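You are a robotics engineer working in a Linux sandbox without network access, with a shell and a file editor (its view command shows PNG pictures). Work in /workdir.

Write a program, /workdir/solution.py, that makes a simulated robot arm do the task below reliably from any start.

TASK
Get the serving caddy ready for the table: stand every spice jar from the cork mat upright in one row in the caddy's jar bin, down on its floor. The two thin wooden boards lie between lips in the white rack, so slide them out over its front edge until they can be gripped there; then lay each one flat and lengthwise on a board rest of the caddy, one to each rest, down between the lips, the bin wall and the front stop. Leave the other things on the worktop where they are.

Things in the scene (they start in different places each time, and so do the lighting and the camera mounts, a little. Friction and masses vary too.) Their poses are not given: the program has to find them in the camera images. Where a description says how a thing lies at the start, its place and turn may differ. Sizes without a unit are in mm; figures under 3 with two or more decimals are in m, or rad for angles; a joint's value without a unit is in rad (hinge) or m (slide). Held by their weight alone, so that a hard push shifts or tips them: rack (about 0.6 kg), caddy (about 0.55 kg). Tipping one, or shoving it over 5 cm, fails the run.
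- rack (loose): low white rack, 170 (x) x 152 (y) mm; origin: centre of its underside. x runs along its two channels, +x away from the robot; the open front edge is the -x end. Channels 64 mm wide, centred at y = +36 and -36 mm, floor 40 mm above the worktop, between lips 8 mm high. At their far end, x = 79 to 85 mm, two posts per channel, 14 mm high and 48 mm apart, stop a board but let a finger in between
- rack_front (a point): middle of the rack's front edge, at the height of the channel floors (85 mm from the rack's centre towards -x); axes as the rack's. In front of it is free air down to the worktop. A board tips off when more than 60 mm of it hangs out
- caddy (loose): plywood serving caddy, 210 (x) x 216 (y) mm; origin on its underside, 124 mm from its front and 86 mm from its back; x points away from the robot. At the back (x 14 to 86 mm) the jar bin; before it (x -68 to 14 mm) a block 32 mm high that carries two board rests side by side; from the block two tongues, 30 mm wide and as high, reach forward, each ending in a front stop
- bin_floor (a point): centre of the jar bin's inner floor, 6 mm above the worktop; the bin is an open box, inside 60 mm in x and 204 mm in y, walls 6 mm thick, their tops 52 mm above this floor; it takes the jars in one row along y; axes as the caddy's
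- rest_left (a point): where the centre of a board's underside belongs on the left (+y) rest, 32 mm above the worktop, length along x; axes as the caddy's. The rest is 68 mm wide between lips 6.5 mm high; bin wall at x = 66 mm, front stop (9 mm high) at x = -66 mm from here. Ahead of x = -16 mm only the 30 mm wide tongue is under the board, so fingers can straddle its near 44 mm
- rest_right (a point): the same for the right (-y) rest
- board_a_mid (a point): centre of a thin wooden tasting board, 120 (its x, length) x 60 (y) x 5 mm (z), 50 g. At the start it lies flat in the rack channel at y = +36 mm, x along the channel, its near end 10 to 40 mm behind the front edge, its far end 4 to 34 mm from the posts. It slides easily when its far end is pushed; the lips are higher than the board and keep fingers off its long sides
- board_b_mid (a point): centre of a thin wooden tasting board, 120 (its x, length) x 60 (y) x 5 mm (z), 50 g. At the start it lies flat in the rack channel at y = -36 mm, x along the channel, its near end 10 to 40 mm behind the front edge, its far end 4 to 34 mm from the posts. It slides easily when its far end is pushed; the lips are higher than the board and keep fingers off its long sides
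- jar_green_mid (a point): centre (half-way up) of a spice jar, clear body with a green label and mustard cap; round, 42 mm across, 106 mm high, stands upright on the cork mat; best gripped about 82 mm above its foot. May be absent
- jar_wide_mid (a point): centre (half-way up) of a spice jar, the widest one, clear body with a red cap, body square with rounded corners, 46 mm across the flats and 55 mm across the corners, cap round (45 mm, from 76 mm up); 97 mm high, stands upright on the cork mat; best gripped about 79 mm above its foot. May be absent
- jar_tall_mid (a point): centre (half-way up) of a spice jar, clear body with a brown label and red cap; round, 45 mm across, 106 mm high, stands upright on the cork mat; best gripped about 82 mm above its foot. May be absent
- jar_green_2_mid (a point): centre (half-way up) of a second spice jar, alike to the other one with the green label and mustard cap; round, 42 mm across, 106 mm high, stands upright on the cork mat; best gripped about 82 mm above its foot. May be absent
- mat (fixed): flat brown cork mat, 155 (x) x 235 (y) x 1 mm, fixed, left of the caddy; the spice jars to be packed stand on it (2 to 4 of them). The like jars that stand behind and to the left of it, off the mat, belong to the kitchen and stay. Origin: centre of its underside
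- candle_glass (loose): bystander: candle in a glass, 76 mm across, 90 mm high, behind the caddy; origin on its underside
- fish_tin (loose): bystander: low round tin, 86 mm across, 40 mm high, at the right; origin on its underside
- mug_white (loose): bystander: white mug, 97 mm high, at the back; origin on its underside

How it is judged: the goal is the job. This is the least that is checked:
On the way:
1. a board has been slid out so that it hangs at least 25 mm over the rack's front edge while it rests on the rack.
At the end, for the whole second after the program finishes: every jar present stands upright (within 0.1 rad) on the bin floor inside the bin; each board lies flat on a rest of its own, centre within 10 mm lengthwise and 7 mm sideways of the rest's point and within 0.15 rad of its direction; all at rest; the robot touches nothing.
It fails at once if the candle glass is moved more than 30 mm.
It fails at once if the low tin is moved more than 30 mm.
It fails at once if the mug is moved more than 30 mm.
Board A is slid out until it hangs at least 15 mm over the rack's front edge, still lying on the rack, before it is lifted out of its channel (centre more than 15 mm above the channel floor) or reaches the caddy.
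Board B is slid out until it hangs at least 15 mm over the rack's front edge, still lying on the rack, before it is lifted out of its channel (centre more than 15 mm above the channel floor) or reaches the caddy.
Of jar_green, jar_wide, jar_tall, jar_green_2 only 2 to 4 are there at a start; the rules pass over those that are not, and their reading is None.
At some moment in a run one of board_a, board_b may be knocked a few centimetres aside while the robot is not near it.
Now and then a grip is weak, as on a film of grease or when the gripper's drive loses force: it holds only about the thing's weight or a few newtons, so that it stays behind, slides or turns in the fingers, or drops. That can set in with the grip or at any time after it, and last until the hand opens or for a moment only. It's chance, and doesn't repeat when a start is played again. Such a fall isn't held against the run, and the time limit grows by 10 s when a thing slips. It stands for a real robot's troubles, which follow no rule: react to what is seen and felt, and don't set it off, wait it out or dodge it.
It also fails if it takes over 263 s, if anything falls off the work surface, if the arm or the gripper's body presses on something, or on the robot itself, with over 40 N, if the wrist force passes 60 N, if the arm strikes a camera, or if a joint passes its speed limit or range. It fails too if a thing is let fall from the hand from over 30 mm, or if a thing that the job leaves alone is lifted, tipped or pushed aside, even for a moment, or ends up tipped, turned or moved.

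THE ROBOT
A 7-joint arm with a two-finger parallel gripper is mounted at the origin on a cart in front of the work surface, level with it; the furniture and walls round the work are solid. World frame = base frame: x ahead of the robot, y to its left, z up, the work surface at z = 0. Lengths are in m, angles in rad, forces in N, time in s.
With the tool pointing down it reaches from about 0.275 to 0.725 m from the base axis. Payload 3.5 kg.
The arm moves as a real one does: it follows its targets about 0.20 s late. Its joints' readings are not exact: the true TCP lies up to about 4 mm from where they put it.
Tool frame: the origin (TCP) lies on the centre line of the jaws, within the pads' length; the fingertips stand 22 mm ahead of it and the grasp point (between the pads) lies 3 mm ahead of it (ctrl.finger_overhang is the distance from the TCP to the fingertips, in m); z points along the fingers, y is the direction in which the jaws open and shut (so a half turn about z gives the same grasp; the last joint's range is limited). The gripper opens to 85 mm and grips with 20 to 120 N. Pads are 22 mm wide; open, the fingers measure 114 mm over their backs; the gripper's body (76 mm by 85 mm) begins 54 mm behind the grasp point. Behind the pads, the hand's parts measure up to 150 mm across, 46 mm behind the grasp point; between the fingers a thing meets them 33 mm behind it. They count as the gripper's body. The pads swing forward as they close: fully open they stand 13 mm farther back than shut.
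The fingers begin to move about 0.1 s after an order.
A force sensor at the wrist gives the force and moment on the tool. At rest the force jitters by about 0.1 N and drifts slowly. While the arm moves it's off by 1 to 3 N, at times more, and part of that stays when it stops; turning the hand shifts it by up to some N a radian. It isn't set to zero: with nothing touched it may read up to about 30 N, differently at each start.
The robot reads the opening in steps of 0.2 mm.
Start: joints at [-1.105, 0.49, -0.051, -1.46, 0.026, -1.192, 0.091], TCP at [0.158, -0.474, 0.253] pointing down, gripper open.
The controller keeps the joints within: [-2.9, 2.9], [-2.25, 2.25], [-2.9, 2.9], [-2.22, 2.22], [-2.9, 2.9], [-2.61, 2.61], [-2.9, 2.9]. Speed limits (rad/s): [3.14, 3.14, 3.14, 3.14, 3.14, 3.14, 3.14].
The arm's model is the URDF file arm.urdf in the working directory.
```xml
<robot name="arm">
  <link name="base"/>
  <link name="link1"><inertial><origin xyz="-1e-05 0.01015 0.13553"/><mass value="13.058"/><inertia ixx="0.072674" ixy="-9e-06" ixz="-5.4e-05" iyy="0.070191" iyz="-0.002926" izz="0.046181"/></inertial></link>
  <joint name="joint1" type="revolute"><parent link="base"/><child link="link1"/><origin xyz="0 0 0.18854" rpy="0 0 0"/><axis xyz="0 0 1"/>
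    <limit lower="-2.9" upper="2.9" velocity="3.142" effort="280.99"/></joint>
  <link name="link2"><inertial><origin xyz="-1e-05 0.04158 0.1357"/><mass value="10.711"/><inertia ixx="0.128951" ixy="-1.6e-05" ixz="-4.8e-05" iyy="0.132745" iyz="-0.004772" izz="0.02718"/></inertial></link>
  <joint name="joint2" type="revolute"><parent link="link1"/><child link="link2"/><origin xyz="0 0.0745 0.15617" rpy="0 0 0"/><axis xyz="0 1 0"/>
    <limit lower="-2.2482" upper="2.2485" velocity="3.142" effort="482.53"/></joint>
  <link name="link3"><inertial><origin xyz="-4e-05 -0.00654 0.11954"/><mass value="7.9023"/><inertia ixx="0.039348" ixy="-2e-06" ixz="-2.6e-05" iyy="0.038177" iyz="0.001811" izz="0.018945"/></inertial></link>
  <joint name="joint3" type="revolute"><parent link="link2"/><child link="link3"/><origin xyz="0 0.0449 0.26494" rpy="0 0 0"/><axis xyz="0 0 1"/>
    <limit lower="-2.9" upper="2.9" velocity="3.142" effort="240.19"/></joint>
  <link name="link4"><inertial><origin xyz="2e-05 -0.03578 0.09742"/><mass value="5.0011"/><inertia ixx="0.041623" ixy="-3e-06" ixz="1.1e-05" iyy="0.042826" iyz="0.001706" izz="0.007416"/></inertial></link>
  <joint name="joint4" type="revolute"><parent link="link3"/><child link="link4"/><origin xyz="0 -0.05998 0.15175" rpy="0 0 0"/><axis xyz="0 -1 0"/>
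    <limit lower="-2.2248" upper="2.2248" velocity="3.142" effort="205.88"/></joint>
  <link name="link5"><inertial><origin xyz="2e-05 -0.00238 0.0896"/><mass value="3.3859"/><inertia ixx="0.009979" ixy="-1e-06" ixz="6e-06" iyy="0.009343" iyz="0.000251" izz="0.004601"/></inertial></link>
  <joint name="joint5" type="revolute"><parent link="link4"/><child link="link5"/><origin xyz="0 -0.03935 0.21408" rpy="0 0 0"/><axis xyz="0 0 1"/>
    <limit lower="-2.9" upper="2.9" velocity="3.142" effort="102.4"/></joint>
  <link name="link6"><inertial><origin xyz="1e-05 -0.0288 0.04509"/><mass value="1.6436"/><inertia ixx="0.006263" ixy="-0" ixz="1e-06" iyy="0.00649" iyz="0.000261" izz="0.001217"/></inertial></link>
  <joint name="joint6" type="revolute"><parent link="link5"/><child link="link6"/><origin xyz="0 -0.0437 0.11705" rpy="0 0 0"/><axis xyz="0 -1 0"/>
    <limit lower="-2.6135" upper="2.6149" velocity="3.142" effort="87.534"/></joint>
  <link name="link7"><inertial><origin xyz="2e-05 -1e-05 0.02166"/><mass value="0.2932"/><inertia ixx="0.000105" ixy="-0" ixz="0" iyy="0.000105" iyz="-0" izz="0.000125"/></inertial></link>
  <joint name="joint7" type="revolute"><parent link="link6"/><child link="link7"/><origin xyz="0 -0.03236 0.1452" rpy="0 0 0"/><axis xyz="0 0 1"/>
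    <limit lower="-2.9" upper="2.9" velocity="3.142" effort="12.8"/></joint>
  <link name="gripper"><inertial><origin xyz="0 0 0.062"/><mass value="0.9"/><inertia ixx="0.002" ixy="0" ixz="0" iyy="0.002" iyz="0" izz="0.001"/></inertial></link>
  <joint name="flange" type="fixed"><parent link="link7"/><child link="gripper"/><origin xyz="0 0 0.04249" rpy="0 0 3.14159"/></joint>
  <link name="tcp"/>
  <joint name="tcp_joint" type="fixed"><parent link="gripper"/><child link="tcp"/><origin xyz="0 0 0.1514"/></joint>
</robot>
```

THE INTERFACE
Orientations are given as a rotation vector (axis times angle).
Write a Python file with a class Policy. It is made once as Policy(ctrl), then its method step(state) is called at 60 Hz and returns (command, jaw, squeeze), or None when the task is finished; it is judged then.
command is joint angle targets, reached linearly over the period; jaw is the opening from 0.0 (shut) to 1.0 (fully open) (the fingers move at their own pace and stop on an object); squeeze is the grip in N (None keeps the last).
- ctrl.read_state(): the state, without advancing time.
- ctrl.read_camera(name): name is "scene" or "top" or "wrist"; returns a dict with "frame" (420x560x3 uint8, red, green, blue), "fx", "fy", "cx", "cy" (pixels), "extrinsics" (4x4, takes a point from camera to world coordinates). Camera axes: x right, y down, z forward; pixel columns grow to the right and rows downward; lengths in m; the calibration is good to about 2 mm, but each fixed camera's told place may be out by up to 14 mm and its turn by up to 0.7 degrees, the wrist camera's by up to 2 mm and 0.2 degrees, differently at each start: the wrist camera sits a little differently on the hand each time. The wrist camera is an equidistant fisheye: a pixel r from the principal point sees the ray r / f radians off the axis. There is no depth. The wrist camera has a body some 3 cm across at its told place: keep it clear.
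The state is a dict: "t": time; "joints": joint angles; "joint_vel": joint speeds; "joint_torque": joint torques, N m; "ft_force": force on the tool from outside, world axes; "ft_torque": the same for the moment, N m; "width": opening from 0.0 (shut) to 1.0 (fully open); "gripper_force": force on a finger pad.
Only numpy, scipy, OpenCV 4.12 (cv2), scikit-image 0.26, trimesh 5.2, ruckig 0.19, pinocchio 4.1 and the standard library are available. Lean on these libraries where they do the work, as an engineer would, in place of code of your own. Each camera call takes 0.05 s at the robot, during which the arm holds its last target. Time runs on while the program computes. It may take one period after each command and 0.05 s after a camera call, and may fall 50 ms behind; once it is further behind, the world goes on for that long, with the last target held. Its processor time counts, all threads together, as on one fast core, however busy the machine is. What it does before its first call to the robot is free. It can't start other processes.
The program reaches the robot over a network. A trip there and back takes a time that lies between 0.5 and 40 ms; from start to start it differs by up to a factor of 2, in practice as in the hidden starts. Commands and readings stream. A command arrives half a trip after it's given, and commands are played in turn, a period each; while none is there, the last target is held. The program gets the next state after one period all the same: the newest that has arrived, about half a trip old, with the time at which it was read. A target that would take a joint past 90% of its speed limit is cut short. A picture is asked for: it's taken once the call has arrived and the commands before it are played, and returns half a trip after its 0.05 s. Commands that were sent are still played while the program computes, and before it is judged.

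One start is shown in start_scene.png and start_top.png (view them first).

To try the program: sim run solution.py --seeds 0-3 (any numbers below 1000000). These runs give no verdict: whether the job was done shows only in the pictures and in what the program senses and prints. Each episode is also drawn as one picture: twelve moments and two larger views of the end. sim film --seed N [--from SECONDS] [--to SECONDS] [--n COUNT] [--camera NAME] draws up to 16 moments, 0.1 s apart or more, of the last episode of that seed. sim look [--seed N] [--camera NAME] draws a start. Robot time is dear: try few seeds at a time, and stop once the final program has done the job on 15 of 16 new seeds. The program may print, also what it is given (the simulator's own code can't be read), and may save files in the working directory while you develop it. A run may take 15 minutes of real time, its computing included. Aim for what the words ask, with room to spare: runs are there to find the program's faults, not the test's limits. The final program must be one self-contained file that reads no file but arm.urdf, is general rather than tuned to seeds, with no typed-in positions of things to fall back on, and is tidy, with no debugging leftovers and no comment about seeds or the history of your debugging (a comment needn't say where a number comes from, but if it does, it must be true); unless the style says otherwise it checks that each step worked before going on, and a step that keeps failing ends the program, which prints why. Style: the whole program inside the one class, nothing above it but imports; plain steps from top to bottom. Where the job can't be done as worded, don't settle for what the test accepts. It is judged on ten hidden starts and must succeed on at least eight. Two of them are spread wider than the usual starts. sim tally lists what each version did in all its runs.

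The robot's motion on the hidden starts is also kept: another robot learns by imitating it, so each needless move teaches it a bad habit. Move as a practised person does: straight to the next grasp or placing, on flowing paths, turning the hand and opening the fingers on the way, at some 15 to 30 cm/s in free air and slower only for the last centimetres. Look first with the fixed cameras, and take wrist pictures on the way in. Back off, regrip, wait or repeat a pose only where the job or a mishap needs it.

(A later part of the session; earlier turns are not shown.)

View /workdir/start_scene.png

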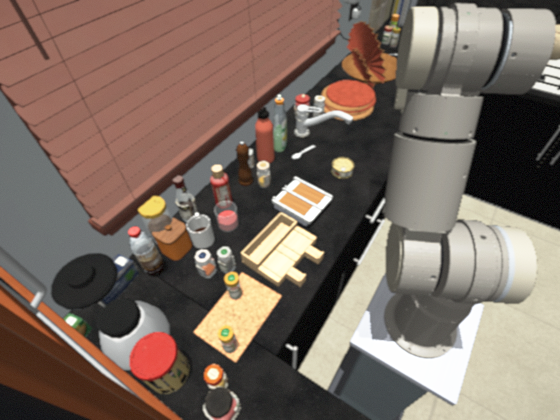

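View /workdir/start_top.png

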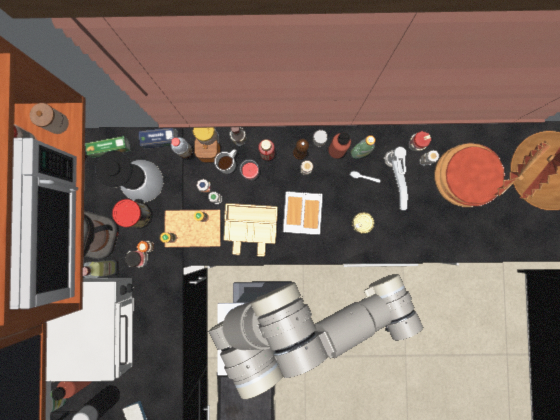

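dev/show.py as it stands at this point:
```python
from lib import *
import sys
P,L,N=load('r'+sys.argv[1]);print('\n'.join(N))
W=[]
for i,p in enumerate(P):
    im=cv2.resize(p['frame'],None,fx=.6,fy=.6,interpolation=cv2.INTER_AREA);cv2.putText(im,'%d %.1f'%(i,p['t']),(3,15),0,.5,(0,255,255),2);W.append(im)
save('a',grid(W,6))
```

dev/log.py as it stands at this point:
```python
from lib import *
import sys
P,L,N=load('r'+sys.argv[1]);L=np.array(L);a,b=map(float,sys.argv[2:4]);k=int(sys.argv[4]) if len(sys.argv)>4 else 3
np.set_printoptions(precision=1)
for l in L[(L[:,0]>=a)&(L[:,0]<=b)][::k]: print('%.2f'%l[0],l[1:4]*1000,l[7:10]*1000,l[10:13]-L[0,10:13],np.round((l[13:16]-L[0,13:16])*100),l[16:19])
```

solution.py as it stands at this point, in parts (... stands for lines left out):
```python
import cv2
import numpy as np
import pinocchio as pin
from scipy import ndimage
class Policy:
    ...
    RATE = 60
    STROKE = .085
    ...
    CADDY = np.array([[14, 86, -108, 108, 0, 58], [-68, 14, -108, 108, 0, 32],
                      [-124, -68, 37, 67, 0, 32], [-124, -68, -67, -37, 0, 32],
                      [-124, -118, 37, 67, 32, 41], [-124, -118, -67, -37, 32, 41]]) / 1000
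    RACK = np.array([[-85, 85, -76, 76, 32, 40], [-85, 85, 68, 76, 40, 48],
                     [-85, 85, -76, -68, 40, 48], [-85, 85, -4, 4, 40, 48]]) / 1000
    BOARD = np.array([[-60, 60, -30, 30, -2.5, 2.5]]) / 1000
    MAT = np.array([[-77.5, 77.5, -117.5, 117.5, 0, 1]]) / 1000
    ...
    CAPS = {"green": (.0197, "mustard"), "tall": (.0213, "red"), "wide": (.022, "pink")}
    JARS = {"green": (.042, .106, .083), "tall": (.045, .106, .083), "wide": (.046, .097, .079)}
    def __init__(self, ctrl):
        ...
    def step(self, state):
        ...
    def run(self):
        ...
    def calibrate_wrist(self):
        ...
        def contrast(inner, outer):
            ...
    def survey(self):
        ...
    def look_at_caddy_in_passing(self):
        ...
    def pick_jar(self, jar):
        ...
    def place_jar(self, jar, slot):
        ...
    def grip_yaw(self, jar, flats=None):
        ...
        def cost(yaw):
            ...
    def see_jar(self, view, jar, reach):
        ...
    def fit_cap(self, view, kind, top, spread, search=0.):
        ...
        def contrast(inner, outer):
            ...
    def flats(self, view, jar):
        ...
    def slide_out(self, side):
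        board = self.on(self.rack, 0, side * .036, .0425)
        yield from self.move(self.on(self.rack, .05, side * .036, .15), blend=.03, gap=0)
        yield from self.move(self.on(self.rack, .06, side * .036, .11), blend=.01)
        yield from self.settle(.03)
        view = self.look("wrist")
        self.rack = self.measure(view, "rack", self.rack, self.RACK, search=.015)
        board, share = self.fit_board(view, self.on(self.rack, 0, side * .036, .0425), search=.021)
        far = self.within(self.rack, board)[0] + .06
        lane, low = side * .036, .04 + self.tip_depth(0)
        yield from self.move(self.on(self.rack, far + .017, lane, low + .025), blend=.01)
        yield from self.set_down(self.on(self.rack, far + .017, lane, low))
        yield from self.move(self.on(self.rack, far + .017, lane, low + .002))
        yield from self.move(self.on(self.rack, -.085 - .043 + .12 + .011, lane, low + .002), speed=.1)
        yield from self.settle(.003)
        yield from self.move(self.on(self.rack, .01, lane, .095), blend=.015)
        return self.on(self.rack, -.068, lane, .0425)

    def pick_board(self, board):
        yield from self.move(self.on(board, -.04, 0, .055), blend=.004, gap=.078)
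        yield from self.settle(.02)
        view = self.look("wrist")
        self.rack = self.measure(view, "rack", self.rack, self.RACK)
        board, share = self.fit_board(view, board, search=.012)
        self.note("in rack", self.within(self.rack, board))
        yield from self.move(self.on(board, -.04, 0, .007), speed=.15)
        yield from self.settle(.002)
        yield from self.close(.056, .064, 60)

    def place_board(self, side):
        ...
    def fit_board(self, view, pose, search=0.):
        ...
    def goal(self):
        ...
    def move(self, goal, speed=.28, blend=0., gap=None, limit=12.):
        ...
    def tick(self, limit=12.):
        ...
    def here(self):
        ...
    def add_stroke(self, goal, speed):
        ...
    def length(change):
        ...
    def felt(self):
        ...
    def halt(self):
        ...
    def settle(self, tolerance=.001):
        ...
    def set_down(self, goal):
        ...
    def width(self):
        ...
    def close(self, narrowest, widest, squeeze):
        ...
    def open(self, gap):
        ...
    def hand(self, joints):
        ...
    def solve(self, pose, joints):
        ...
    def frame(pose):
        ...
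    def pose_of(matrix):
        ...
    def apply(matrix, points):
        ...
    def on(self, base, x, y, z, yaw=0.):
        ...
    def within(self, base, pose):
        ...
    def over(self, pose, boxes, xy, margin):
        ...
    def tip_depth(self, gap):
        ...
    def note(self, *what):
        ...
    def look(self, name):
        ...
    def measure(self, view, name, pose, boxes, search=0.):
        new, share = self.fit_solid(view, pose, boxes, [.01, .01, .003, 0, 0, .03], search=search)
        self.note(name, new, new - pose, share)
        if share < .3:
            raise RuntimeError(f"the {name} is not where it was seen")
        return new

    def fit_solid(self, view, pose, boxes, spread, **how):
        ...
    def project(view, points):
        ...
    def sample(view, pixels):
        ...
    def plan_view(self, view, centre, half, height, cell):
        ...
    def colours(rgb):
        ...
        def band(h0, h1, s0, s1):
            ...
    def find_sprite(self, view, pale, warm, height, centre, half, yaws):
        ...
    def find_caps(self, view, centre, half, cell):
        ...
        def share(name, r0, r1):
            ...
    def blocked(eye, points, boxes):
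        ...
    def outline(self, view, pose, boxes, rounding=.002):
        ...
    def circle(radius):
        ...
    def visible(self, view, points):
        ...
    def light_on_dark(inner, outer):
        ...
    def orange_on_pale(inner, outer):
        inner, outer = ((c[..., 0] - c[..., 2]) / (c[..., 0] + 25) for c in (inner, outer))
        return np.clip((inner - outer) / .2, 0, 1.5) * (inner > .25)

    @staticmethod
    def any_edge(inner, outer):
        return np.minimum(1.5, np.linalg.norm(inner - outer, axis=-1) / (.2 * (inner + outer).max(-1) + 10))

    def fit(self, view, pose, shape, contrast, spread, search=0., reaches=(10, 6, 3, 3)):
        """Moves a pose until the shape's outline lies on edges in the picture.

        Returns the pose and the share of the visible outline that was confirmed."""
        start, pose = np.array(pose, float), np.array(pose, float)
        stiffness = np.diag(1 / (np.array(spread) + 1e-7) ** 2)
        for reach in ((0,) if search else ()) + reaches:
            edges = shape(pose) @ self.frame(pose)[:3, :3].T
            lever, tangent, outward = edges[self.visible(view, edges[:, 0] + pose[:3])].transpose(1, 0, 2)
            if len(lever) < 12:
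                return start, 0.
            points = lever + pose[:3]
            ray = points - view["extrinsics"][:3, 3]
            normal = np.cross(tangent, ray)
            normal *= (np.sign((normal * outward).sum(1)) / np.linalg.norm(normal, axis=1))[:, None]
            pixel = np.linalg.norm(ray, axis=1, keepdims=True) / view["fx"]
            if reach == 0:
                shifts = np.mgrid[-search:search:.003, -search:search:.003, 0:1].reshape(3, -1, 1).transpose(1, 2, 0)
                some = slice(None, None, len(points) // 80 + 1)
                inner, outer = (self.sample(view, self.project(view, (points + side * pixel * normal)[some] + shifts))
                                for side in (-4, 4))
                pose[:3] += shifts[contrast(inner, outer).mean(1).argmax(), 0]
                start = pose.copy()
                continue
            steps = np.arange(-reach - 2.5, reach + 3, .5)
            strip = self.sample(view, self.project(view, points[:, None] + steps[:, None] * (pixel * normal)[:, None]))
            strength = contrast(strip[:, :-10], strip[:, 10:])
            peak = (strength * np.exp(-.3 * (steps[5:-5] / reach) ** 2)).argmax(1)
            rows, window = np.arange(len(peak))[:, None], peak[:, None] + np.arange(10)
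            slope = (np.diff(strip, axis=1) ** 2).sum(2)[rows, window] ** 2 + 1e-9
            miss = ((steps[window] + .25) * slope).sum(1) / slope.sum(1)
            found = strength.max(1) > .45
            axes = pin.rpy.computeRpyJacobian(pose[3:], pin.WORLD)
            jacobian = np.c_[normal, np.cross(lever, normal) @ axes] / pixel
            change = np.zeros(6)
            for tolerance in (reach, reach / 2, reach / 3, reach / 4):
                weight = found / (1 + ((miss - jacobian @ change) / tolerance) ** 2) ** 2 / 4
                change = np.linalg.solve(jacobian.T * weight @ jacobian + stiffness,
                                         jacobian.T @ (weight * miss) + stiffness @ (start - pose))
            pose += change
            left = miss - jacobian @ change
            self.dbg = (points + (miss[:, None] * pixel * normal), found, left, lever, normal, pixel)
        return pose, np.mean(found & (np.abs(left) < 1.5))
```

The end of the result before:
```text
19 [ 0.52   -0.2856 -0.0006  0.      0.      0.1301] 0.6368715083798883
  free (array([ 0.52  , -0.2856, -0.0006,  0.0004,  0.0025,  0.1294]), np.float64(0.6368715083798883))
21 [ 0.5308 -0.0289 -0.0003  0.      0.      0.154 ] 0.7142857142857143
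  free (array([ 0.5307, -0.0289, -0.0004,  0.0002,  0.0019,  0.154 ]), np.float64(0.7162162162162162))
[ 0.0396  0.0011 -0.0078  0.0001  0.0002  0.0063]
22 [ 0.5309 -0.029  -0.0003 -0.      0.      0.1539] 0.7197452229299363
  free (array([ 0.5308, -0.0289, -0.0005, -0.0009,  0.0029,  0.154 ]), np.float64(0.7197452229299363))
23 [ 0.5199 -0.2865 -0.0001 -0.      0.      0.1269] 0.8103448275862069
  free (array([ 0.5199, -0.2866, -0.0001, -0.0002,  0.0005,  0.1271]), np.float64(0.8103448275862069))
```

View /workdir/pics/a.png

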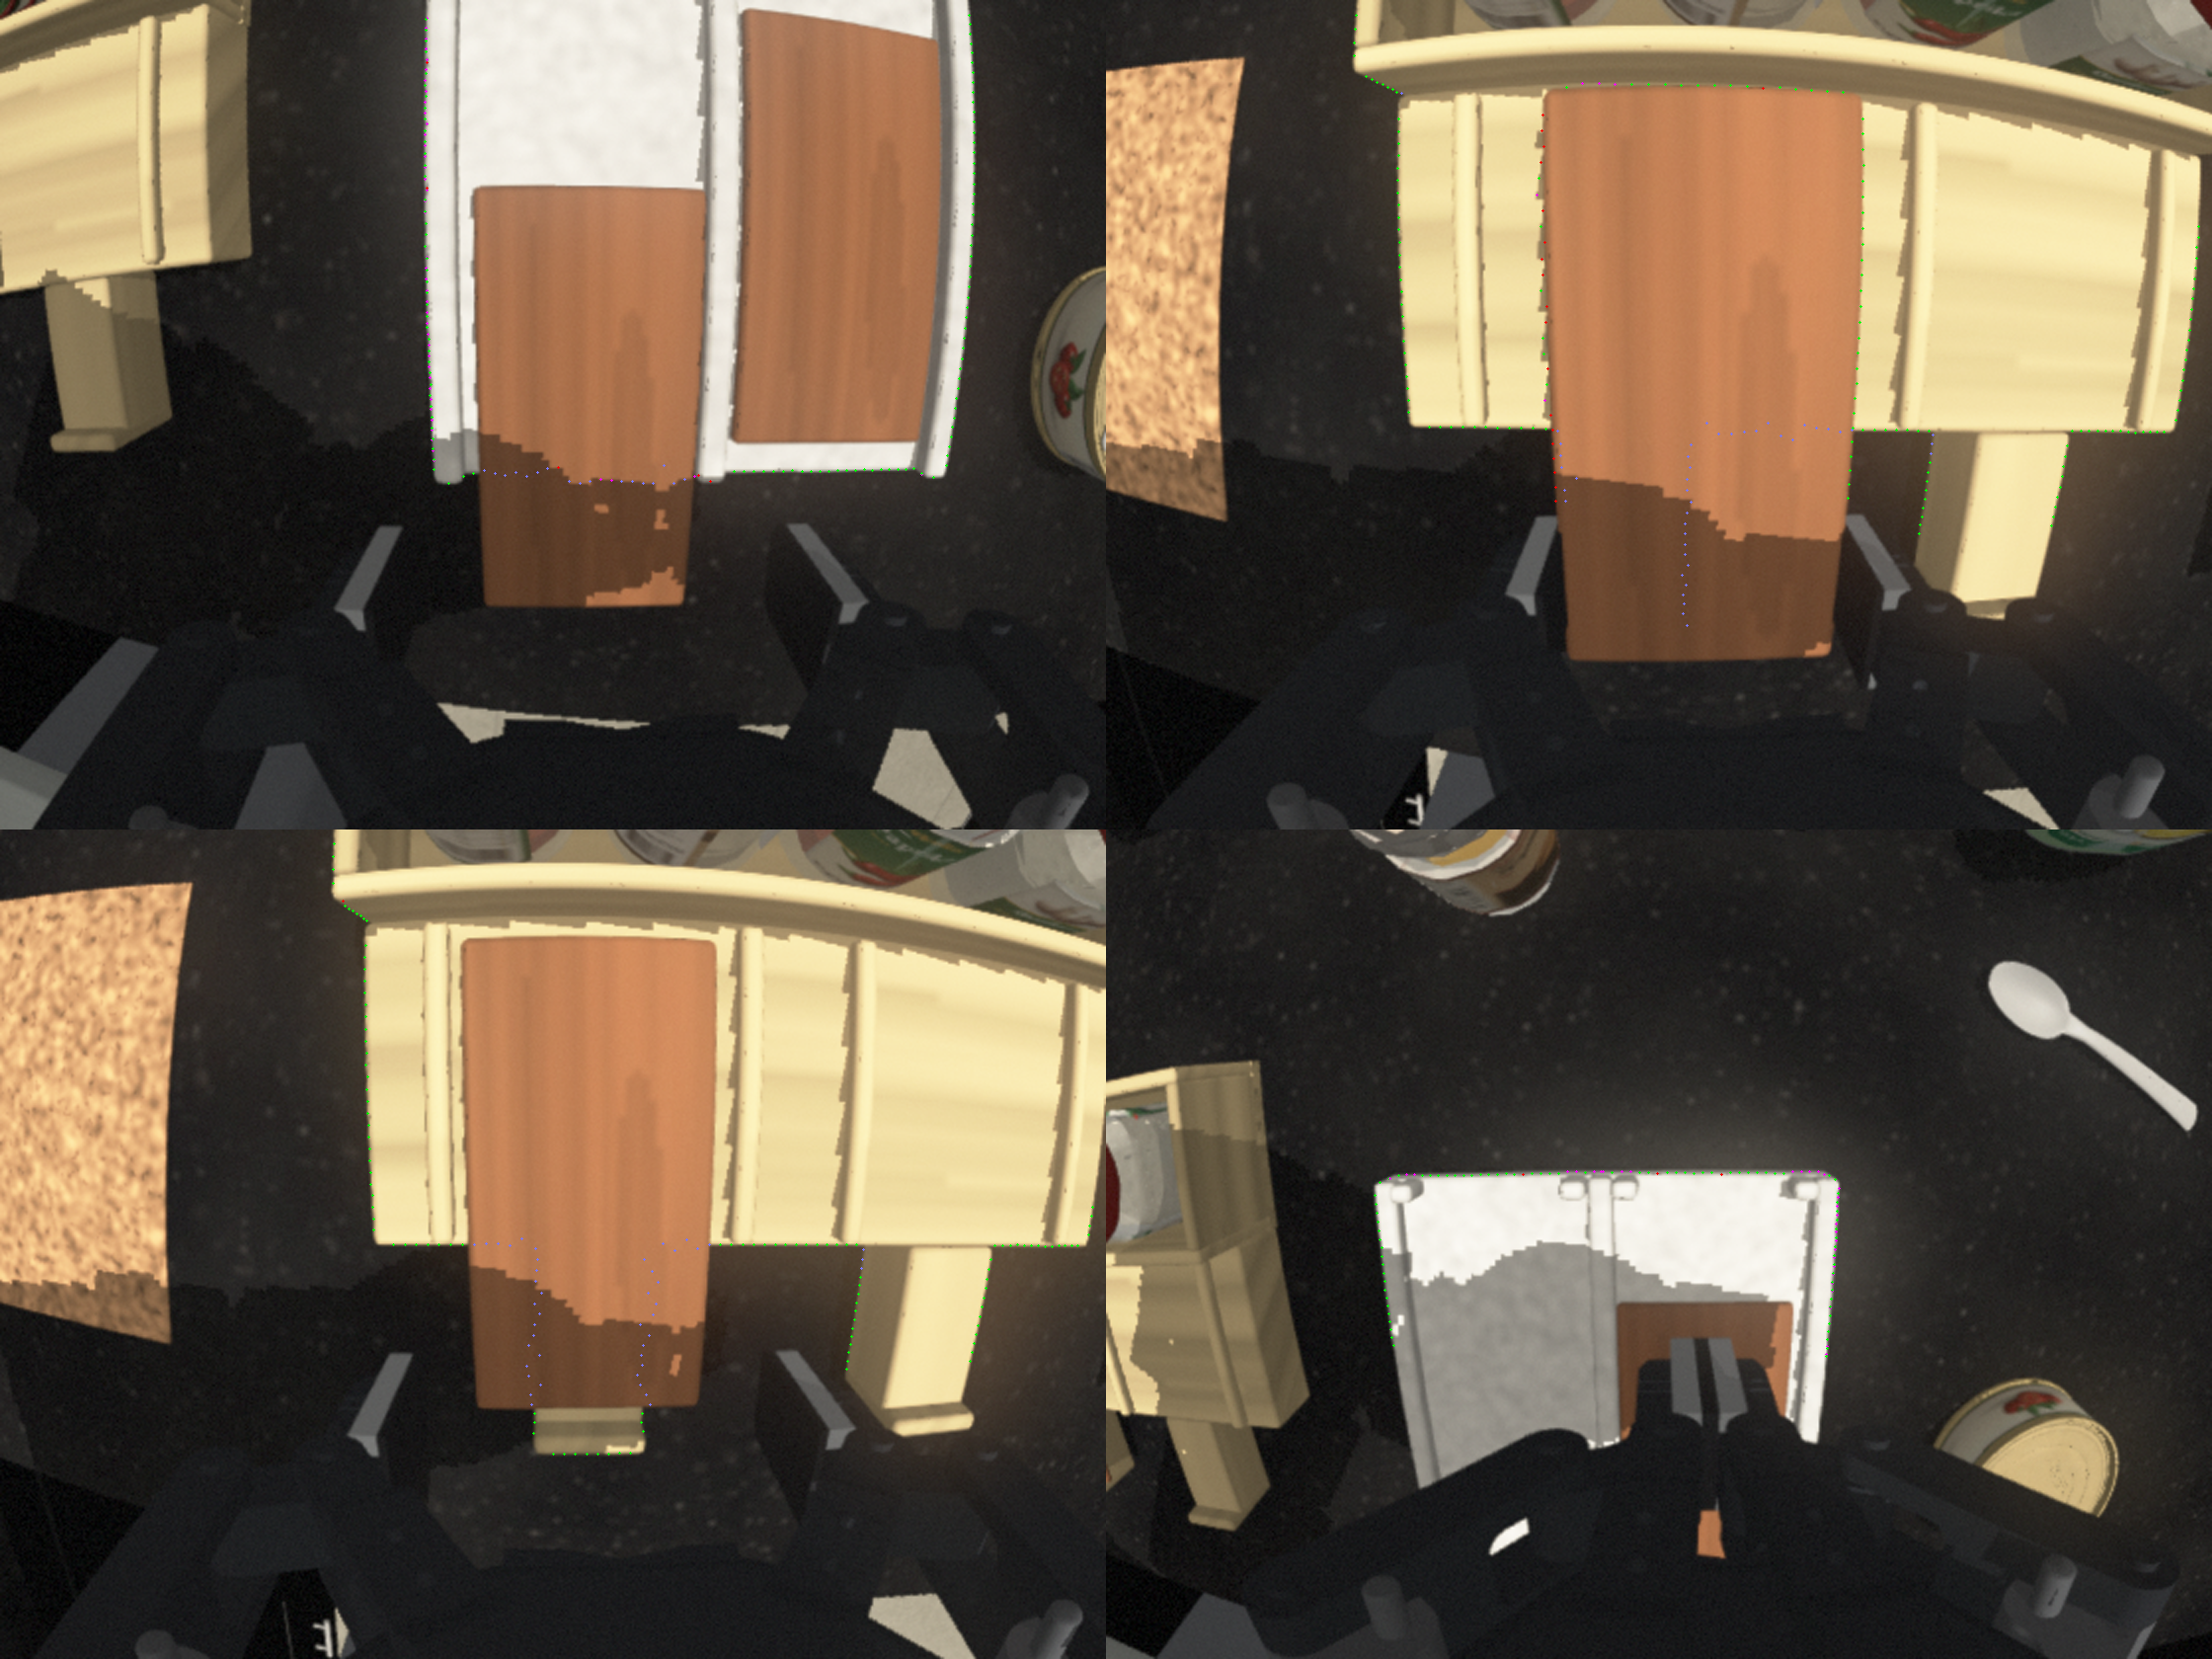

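```bash
cd /workdir; python - <<'E'
s=open('solution.py').read()
def R(a,b):
    global s
    assert a in s,a
    s=s.replace(a,b)
R('''        yield from self.move(self.on(self.rack, far + .017, lane, low + .002))
        yield from self.move(self.on(self.rack, -.085 - .043 + .12 + .011, lane, low + .002), speed=.1)
''','''        floor = self.here()[2]
        low = floor - self.rack[2]
        yield from self.move(self.on(self.rack, far + .017, lane, low + .002))
        for _ in range(self.RATE):
            if self.here()[2] > floor + .0003:
                break
            yield
        yield from self.move(self.on(self.rack, -.085 - .046 + .12 + .011, lane, low + .0016), speed=.1)
''')
R("self.on(self.rack, -.068, lane","self.on(self.rack, -.069, lane")
R('''((c[..., 0] - c[..., 2]) / (c[..., 0] + 25) for c in (inner, outer))
        return np.clip((inner - outer) / .2, 0, 1.5) * (inner > .25)''','''((c[..., 0] - c[..., 1]) / (c[..., 0] + 25) for c in (inner, outer))
        return np.clip((inner - outer) / .12, 0, 1.5) * (inner > .12)''')
R('''        self.rack = self.measure(view, "rack", self.rack, self.RACK)
''','''        self.rack = self.measure(view, "rack", self.rack, self.RACK, search=.012)
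''')
R("reaches=(10, 6, 3, 3)","reaches=(14, 8, 4, 3)")
R("if share < .3:\n            raise RuntimeError(f\"the {name} is not where","if share < .5:\n            raise RuntimeError(f\"the {name} is not where")
open('solution.py','w').write(s)
t=open('dev/tail.py').read()
t=t.replace("*1e6)\n","*1e6);print('KEY',s.key)\n")
open('dev/tail.py','w').write(t)
E
cat > dev/go.sh <<'E'
#!/bin/bash
# usage: go.sh SEEDS   runs the logged copy of the program
cd /workdir; cat solution.py dev/tail.py ${EXTRA} > dev/logged.py
sim run dev/logged.py --seeds $1 > data/out.txt; grep -v 'KEY\|printed:' data/out.txt
awk '/^seed .*(ran|fail|error)/{s=$2;sub(":","",s)} /KEY/{print "mv data/run_"$2".pkl data/r"s".pkl"}' data/out.txt | sh
E
time dev/go.sh 2-7
```

```text
seed 2: ran (8.49 s, 0.34 s of it while the program computed)
  peaks (forces smoothed over 0.04 s; joint_speed as a share of its limit): {'wrist_N': 60.33, 'joint_speed': 0.3}
    Stopped: the hand bumped into something
seed 3: ran (58.98 s, 0.31 s of it while the program computed)
  peaks (forces smoothed over 0.04 s; joint_speed as a share of its limit): {'wrist_N': 15.56, 'joint_speed': 0.57}
seed 4: ran (48.19 s, 0.25 s of it while the program computed)
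  peaks (forces smoothed over 0.04 s; joint_speed as a share of its limit): {'wrist_N': 10.99, 'joint_speed': 0.61}
seed 5: ran (49.53 s, 0.24 s of it while the program computed)
  peaks (forces smoothed over 0.04 s; joint_speed as a share of its limit): {'wrist_N': 11.53, 'joint_speed': 0.62}
seed 6: ran (57.23 s, 0.19 s of it while the program computed)
  peaks (forces smoothed over 0.04 s; joint_speed as a share of its limit): {'wrist_N': 13.75, 'joint_speed': 0.62}
seed 7: ran (38.33 s, 0.41 s of it while the program computed)
  peaks (forces smoothed over 0.04 s; joint_speed as a share of its limit): {'wrist_N': 14.49, 'joint_speed': 0.55}
    Stopped: the caddy is not where it was seen
seed 2 drawn, picture: /workdir/pics/film_26_2.png
seed 3 drawn, picture: /workdir/pics/film_26_3.png
seed 4 drawn, picture: /workdir/pics/film_26_4.png
seed 5 drawn, picture: /workdir/pics/film_26_5.png
seed 6 drawn, picture: /workdir/pics/film_26_6.png
seed 7 drawn, picture: /workdir/pics/film_26_7.png
6 run

real	3m25.986s
user	0m0.063s
sys	0m0.028s
```

```bash
cd /workdir; for s in 3 4 5 6; do echo == $s; python dev/show.py $s | grep -E 'pads|touch|closed|in rack|held|laid| board'; done; python dev/show.py 2; python dev/log.py 2 7.5 9 3; cp pics/a.png pics/b.png; python dev/show.py 7 | tail -22
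```

View /workdir/pics/b.png

View /workdir/pics/a.png

View /workdir/pics/film_26_3.png

```text
== 3
0.00 #-1 pads [-0.0001  0.0008  0.0007  0.      0.      0.    ] 1.0
4.70 #2 closed 0.0434 40.0323
8.70 #4 touch 0.0009
12.28 #6 closed 0.0401 39.9852
16.26 #8 touch 0.0009
20.38 #10 closed 0.0442 41.6069
24.47 #12 touch 0.0012
28.27 #14 closed 0.0401 40.0382
32.49 #16 touch 0.0008
34.99 #18 board [ 0.5562 -0.3418  0.0432  0.      0.0001  0.0417] 1.0
36.62 #18 touch 0.0001
39.27 #19 board [ 0.4816 -0.3456  0.0419  0.0001 -0.0003  0.0504] 0.9821
39.27 #19 in rack [-0.0675  0.0341  0.0417  0.0001 -0.0003  0.0069]
40.42 #19 closed 0.0582 48.1477
42.59 #21 board [ 0.4303 -0.0159  0.0609  0.0015 -0.0037 -0.1273] 0.9571
42.59 #21 held [-0.0001  0.0004 -0.0016  0.0002  0.0003 -0.0005] 0.9571
43.92 #21 touch 0.0006
44.63 #22 board [ 0.4352 -0.0001  0.0334  0.0001 -0.0001 -0.1277] 0.9732
44.63 #22 laid [-0.052   0.0525  0.0333  0.0001 -0.0001 -0.0001]
46.80 #23 board [ 0.5518 -0.4116  0.0428  0.      0.0001  0.0381] 0.975
48.43 #23 touch 0.0007
51.05 #24 board [ 0.484  -0.4151  0.0418  0.     -0.      0.0252] 0.9911
51.05 #24 in rack [-0.0681 -0.0355  0.0417  0.     -0.     -0.0152]
52.20 #24 closed 0.0582 49.8504
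54.23 #26 board [ 0.4182 -0.1171  0.0626  0.     -0.0049 -0.1294] 0.9571
54.23 #26 held [-0.0007  0.0001 -0.0004 -0.      0.     -0.0035] 0.9571
55.59 #26 touch 0.0002
56.33 #27 board [ 0.4214 -0.1023  0.0335  0.0001 -0.     -0.1315] 1.0
56.33 #27 laid [-0.0521 -0.0518  0.0333  0.0001 -0.     -0.0035]
== 4
0.00 #-1 pads [ 0.0002  0.0008 -0.0013  0.     -0.      0.    ] 0.9875
4.83 #2 closed 0.0434 40.1408
8.24 #4 touch 0.0048
11.78 #6 closed 0.0401 40.5771
16.39 #8 no touch
19.99 #10 closed 0.0401 40.0542
23.93 #12 touch 0.0014
26.15 #14 board [ 0.5739 -0.1817  0.043   0.     -0.     -0.1579] 1.0
27.73 #14 touch 0.0005
30.48 #15 board [ 0.4948 -0.1689  0.0423  0.     -0.0002 -0.1552] 1.0
30.48 #15 in rack [-0.0687  0.0351  0.0424  0.     -0.0002  0.0004]
31.63 #15 closed 0.0582 48.1782
33.12 #17 board [ 0.4949  0.0457  0.059   0.0019 -0.0021 -0.1162] 1.0
33.12 #17 held [-0.0001  0.0004 -0.002   0.0002  0.0003  0.0014] 1.0
34.33 #17 touch 0.0013
35.05 #18 board [ 0.5007  0.0609  0.0332  0.0001 -0.0001 -0.1184] 1.0
35.05 #18 laid [-0.0517  0.0525  0.0334  0.0001 -0.0001  0.0019]
36.85 #19 board [ 0.5505 -0.2506  0.0423 -0.     -0.     -0.1582] 1.0
38.31 #19 touch 0.0012
40.99 #20 board [ 0.4835 -0.2388  0.0421  0.     -0.0002 -0.1708] 1.0
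40.99 #20 in rack [-0.0683 -0.0361  0.0426  0.     -0.0002 -0.0125]
42.12 #20 closed 0.0582 49.3333
43.62 #22 board [ 0.4833 -0.0561  0.0605  0.0005 -0.0016 -0.1085] 1.0
43.62 #22 held [ 0.0004  0.0003 -0.0019  0.0002  0.0003  0.0054] 1.0
44.84 #22 touch 0.0012
45.56 #23 board [ 0.4871 -0.0413  0.033   0.0001 -0.0001 -0.1176] 1.0
45.56 #23 laid [-0.0521 -0.0514  0.0333  0.0001 -0.0001  0.0029]
== 5
0.00 #-1 pads [ 0.0012  0.0004 -0.0008 -0.      0.     -0.    ] 0.9875
5.17 #2 closed 0.0434 40.8757
9.20 #4 touch 0.0009
13.03 #6 closed 0.0401 40.8331
17.29 #8 touch 0.0007
20.81 #10 closed 0.0403 40.6209
24.76 #12 touch 0.0012
27.12 #14 board [ 0.4672 -0.2595  0.0434  0.     -0.     -0.0801] 1.0
28.70 #14 touch -0.0001
31.37 #15 board [ 0.4123 -0.2549  0.043   0.     -0.0001 -0.0906] 0.9247
31.37 #15 in rack [-0.0682  0.0352  0.0428  0.     -0.0001 -0.0154]
32.50 #15 closed 0.0582 48.0404
34.45 #17 board [ 0.5067  0.0262  0.0591  0.0021 -0.0012 -0.1637] 0.8857
34.45 #17 held [-0.0003  0.0007 -0.0018  0.0002  0.0003  0.0079] 0.8857
35.65 #17 touch 0.0017
36.37 #18 board [ 0.5142  0.0395  0.0334  0.0001 -0.0002 -0.172 ] 1.0
36.37 #18 laid [-0.0513  0.0526  0.0332  0.0001 -0.0002  0.0041]
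38.28 #19 board [ 0.4665 -0.3314  0.0428 -0.     -0.     -0.0728] 1.0
39.81 #19 touch 0.0006
42.56 #20 board [ 0.4063 -0.3266  0.0425  0.     -0.0002 -0.0875] 0.8936
42.56 #20 in rack [-0.0685 -0.037   0.0427  0.     -0.0002 -0.0099]
43.69 #20 closed 0.0582 48.7478
45.52 #22 board [ 0.4853 -0.075   0.062   0.0003  0.0005 -0.1705] 0.5882
45.52 #22 held [-0.0032  0.     -0.      0.     -0.      0.0011] 0.5882
46.21 #22 touch 0.0056
46.89 #23 board [ 0.4954 -0.0627  0.0333  0.0001 -0.0002 -0.1777] 1.0
46.89 #23 laid [-0.0513 -0.052   0.0335  0.0001 -0.0002 -0.0024]
== 6
0.00 #-1 pads [-0.0003  0.0002  0.0011  0.      0.      0.    ] 1.0
4.60 #2 closed 0.0403 40.6864
8.50 #4 touch 0.0004
11.92 #6 closed 0.0434 39.5571
15.78 #8 touch 0.0009
19.91 #10 closed 0.0442 41.9097
23.94 #12 touch 0.0009
27.69 #14 closed 0.0401 40.58
31.88 #16 touch 0.0008
34.20 #18 board [ 0.4451 -0.2645  0.0434  0.      0.0001 -0.0429] 1.0
35.85 #18 touch -0.0003
38.62 #19 board [ 0.3711 -0.263   0.0428 -0.     -0.0006 -0.0418] 0.9911
38.62 #19 in rack [-0.0684  0.0356  0.0425 -0.     -0.0006 -0.0021]
39.77 #19 closed 0.0582 47.5564
41.58 #21 board [ 0.439  -0.0081  0.0599  0.0012 -0.002  -0.0516] 0.9857
41.58 #21 held [ 0.0005  0.0006 -0.0018  0.0002  0.0003 -0.0004] 0.9857
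42.82 #21 touch 0.0012
43.53 #22 board [ 0.4414  0.0085  0.0338  0.     -0.0002 -0.0553] 1.0
43.53 #22 laid [-0.0522  0.0527  0.0334  0.     -0.0002  0.004 ]
45.37 #23 board [ 0.4467 -0.3391  0.0431 -0.     -0.     -0.0429] 1.0
46.97 #23 touch 0.0004
49.78 #24 board [ 0.368  -0.3365  0.0426 -0.0001 -0.0006 -0.0441] 0.9911
49.78 #24 in rack [-0.0682 -0.0383  0.0424 -0.0001 -0.0006 -0.0012]
50.92 #24 closed 0.0582 48.5442
52.61 #26 board [ 0.4325 -0.1089  0.0598  0.0007 -0.     -0.0498] 0.9857
52.61 #26 held [ 0.0005  0.0006 -0.0018  0.0002  0.0003  0.0011] 0.9857
53.86 #26 touch 0.0011
54.58 #27 board [ 0.4349 -0.0941  0.0338  0.0001 -0.0002 -0.0537] 1.0
54.58 #27 laid [-0.0521 -0.051   0.0334  0.0001 -0.0002  0.0061]
0.00 #-1 pads [-0.0018  0.0007 -0.0004 -0.     -0.     -0.    ] 0.9875
0.00 #0 survey [ 0.531  -0.002   0.     -0.      0.     -0.1854] [ 0.5181 -0.3733  0.     -0.     -0.     -0.1637] [{'kind': 'tall', 'pose': array([0.46, 0.23, 0.  , 0.  , 0.  , 0.  ])}, {'kind': 'wide', 'pose': array([0.404, 0.15 , 0.   , 0.   , 0.   , 0.   ])}, {'kind': 'green', 'pose': array([0.46 , 0.306, 0.   , 0.   , 0.   , 0.   ])}, {'kind': 'green', 'pose': array([0.506, 0.396, 0.   , 0.   , 0.   , 0.   ])}]
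2.88 #1 caddy [ 0.5156 -0.0083 -0.0001  0.      0.     -0.1732] [-0.0154 -0.0062 -0.0001  0.      0.      0.0122] 0.9349
3.97 #2 cap tall [-0.0022 -0.0036  0.1073  0.      0.     -0.    ] 0.9861
5.10 #2 closed 0.0434 40.7014
7.45 #4 caddy [ 0.5153 -0.0093  0.0001 -0.      0.     -0.175 ] [-0.0003 -0.001   0.0001 -0.      0.     -0.0018] 0.9701
7.52 [552.2 -89.5 157.9] [551.1 -86.8 170.9] [ 1.   0.2 -2.6] [-17.   1.   1.] [43.1 42.8  0. ]
7.57 [552.  -89.9 156.4] [550.7 -87.3 165.7] [ 0.1 -0.3 -1.5] [-16.   2.   0.] [43.1 42.8  0. ]
7.62 [551.7 -90.5 154.4] [551.  -87.6 162.7] [ 0.  -0.8 -1. ] [-15.   3.   1.] [43.1 42.8  0. ]
7.67 [551.7 -90.6 153.9] [551.8 -87.9 161. ] [ 0.5 -0.1 -1.1] [-13.  -1.   2.] [43.1 42.8  0. ]
7.72 [551.7 -90.6 153.1] [552.4 -88.3 159.5] [ 0.2 -0.4 -1.7] [-16.  -2.   1.] [43.1 42.8  0. ]
7.77 [551.7 -90.6 151. ] [552.5 -88.7 157.9] [-0.7  0.  -1.4] [-16.   0.   0.] [43.1 42.8  0. ]
7.82 [551.7 -90.6 147.2] [552.4 -89.  156.5] [-0.7 -0.2 -0.8] [-16.   0.   0.] [43.1 42.8  0. ]
7.87 [551.7 -90.6 141.9] [552.4 -89.2 155. ] [-1.  -0.3 -0.8] [-15.   2.   1.] [43.1 42.8  0. ]
7.92 [551.7 -90.6 135.4] [552.6 -89.4 153. ] [-0.4 -0.7 -0.4] [-16.   1.   0.] [43.1 42.8  0. ]
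7.97 [551.7 -90.6 128.5] [552.9 -89.6 150. ] [-0.3 -0.8 -0. ] [-15.  -1.   1.] [43.1 42.8  0. ]
8.02 [551.7 -90.6 121.6] [552.8 -89.9 145.9] [ 0.1 -0.2  0.4] [-16.  -0.   1.] [43.1 42.8  0. ]
8.07 [551.7 -90.6 114.7] [552.6 -90.2 140.7] [-0.9  0.3  0.7] [-17.  -0.   1.] [43.1 42.8  0. ]
8.12 [551.7 -90.6 108.2] [552.3 -90.4 134.6] [ 0.7 -0.2  0.8] [-16.  -0.   0.] [43.1 42.8  0. ]
8.17 [551.7 -90.6 102.9] [552.  -90.4 128.1] [ 0.2 -1.4 -0.8] [-15.   2.   0.] [43.1 42.8  0. ]
8.22 [551.7 -90.6  99.1] [551.7 -90.4 121.5] [-0.7 -0.7 -1.2] [-15.  -0.   0.] [43.1 42.8  0. ]
8.27 [551.7 -90.6  97. ] [551.5 -90.5 115.1] [-0.6 -0.1 -2. ] [-15.  -1.   1.] [43.1 42.8  0. ]
8.32 [551.7 -90.6  96.2] [551.3 -90.5 109.5] [-0.1  0.1 -1.6] [-16.   1.   1.] [43.1 42.8  0. ]
8.37 [551.1 -90.6 105.9] [551.2 -90.7 105.4] [-8.2  8.8 72.1] [180. 118.  -1.] [43.1 50.   0. ]
17.51 #9 cap tall [ 0.0025 -0.0063  0.1059 -0.     -0.     -0.1388] 0.4516
19.06 #10 rack [ 0.4971 -0.3561  0.0009 -0.      0.     -0.1085] [ 0.0013  0.0023  0.0009  0.      0.     -0.0019] 0.9569
19.06 #10 board [ 0.5094 -0.3221  0.0433  0.      0.0001 -0.0968] 0.9778
20.69 #10 touch -0.0
23.46 #11 rack [ 0.4969 -0.3553  0.     -0.      0.     -0.0977] [-0.0002  0.0008 -0.0009 -0.      0.      0.0108] 0.6629
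23.46 #11 board [ 0.4327 -0.3139  0.042   0.     -0.0006 -0.0989] 0.9911
23.46 #11 in rack [-0.0679  0.0349  0.0419  0.     -0.0006 -0.0012]
24.61 #11 closed 0.0582 49.5833
26.27 #13 caddy [ 0.4981 -0.0917 -0.0001  0.      0.      0.1388] [ 0.0006  0.0025 -0.     -0.      0.     -0.0001] 0.7397
26.27 #13 board [ 0.4403 -0.0634  0.0594  0.0007 -0.0016  0.1508] 1.0
26.27 #13 held [ 0.0002  0.0005 -0.0017  0.0002  0.0003  0.0014] 1.0
27.58 #13 touch 0.0007
28.30 #14 board [ 0.4392 -0.0466  0.0333  0.0001 -0.      0.1412] 0.9911
28.30 #14 laid [-0.0521  0.0528  0.0333  0.0001 -0.      0.0024]
30.17 #15 rack [ 0.4971 -0.3564 -0.     -0.      0.     -0.1034] [ 0.0002 -0.0011 -0.     -0.      0.     -0.0057] 0.812
30.17 #15 board [ 0.4861 -0.3919  0.0425 -0.      0.     -0.0972] 1.0
31.62 #15 touch 0.001
34.22 #16 rack [ 0.4966 -0.3552 -0.0003 -0.      0.     -0.1013] [-0.0005  0.0012 -0.0003  0.      0.      0.0021] 0.6497
34.22 #16 board [ 0.4253 -0.3859  0.0419  0.     -0.0004 -0.0985] 0.8125
34.22 #16 in rack [-0.0679 -0.0378  0.0422  0.     -0.0004  0.0028]
35.37 #16 closed 0.0582 49.8071
36.98 #18 caddy [ 0.4972 -0.0913 -0.0015  0.      0.      0.1434] [-0.0008  0.0004 -0.0014 -0.     -0.      0.0046] 0.4965
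```

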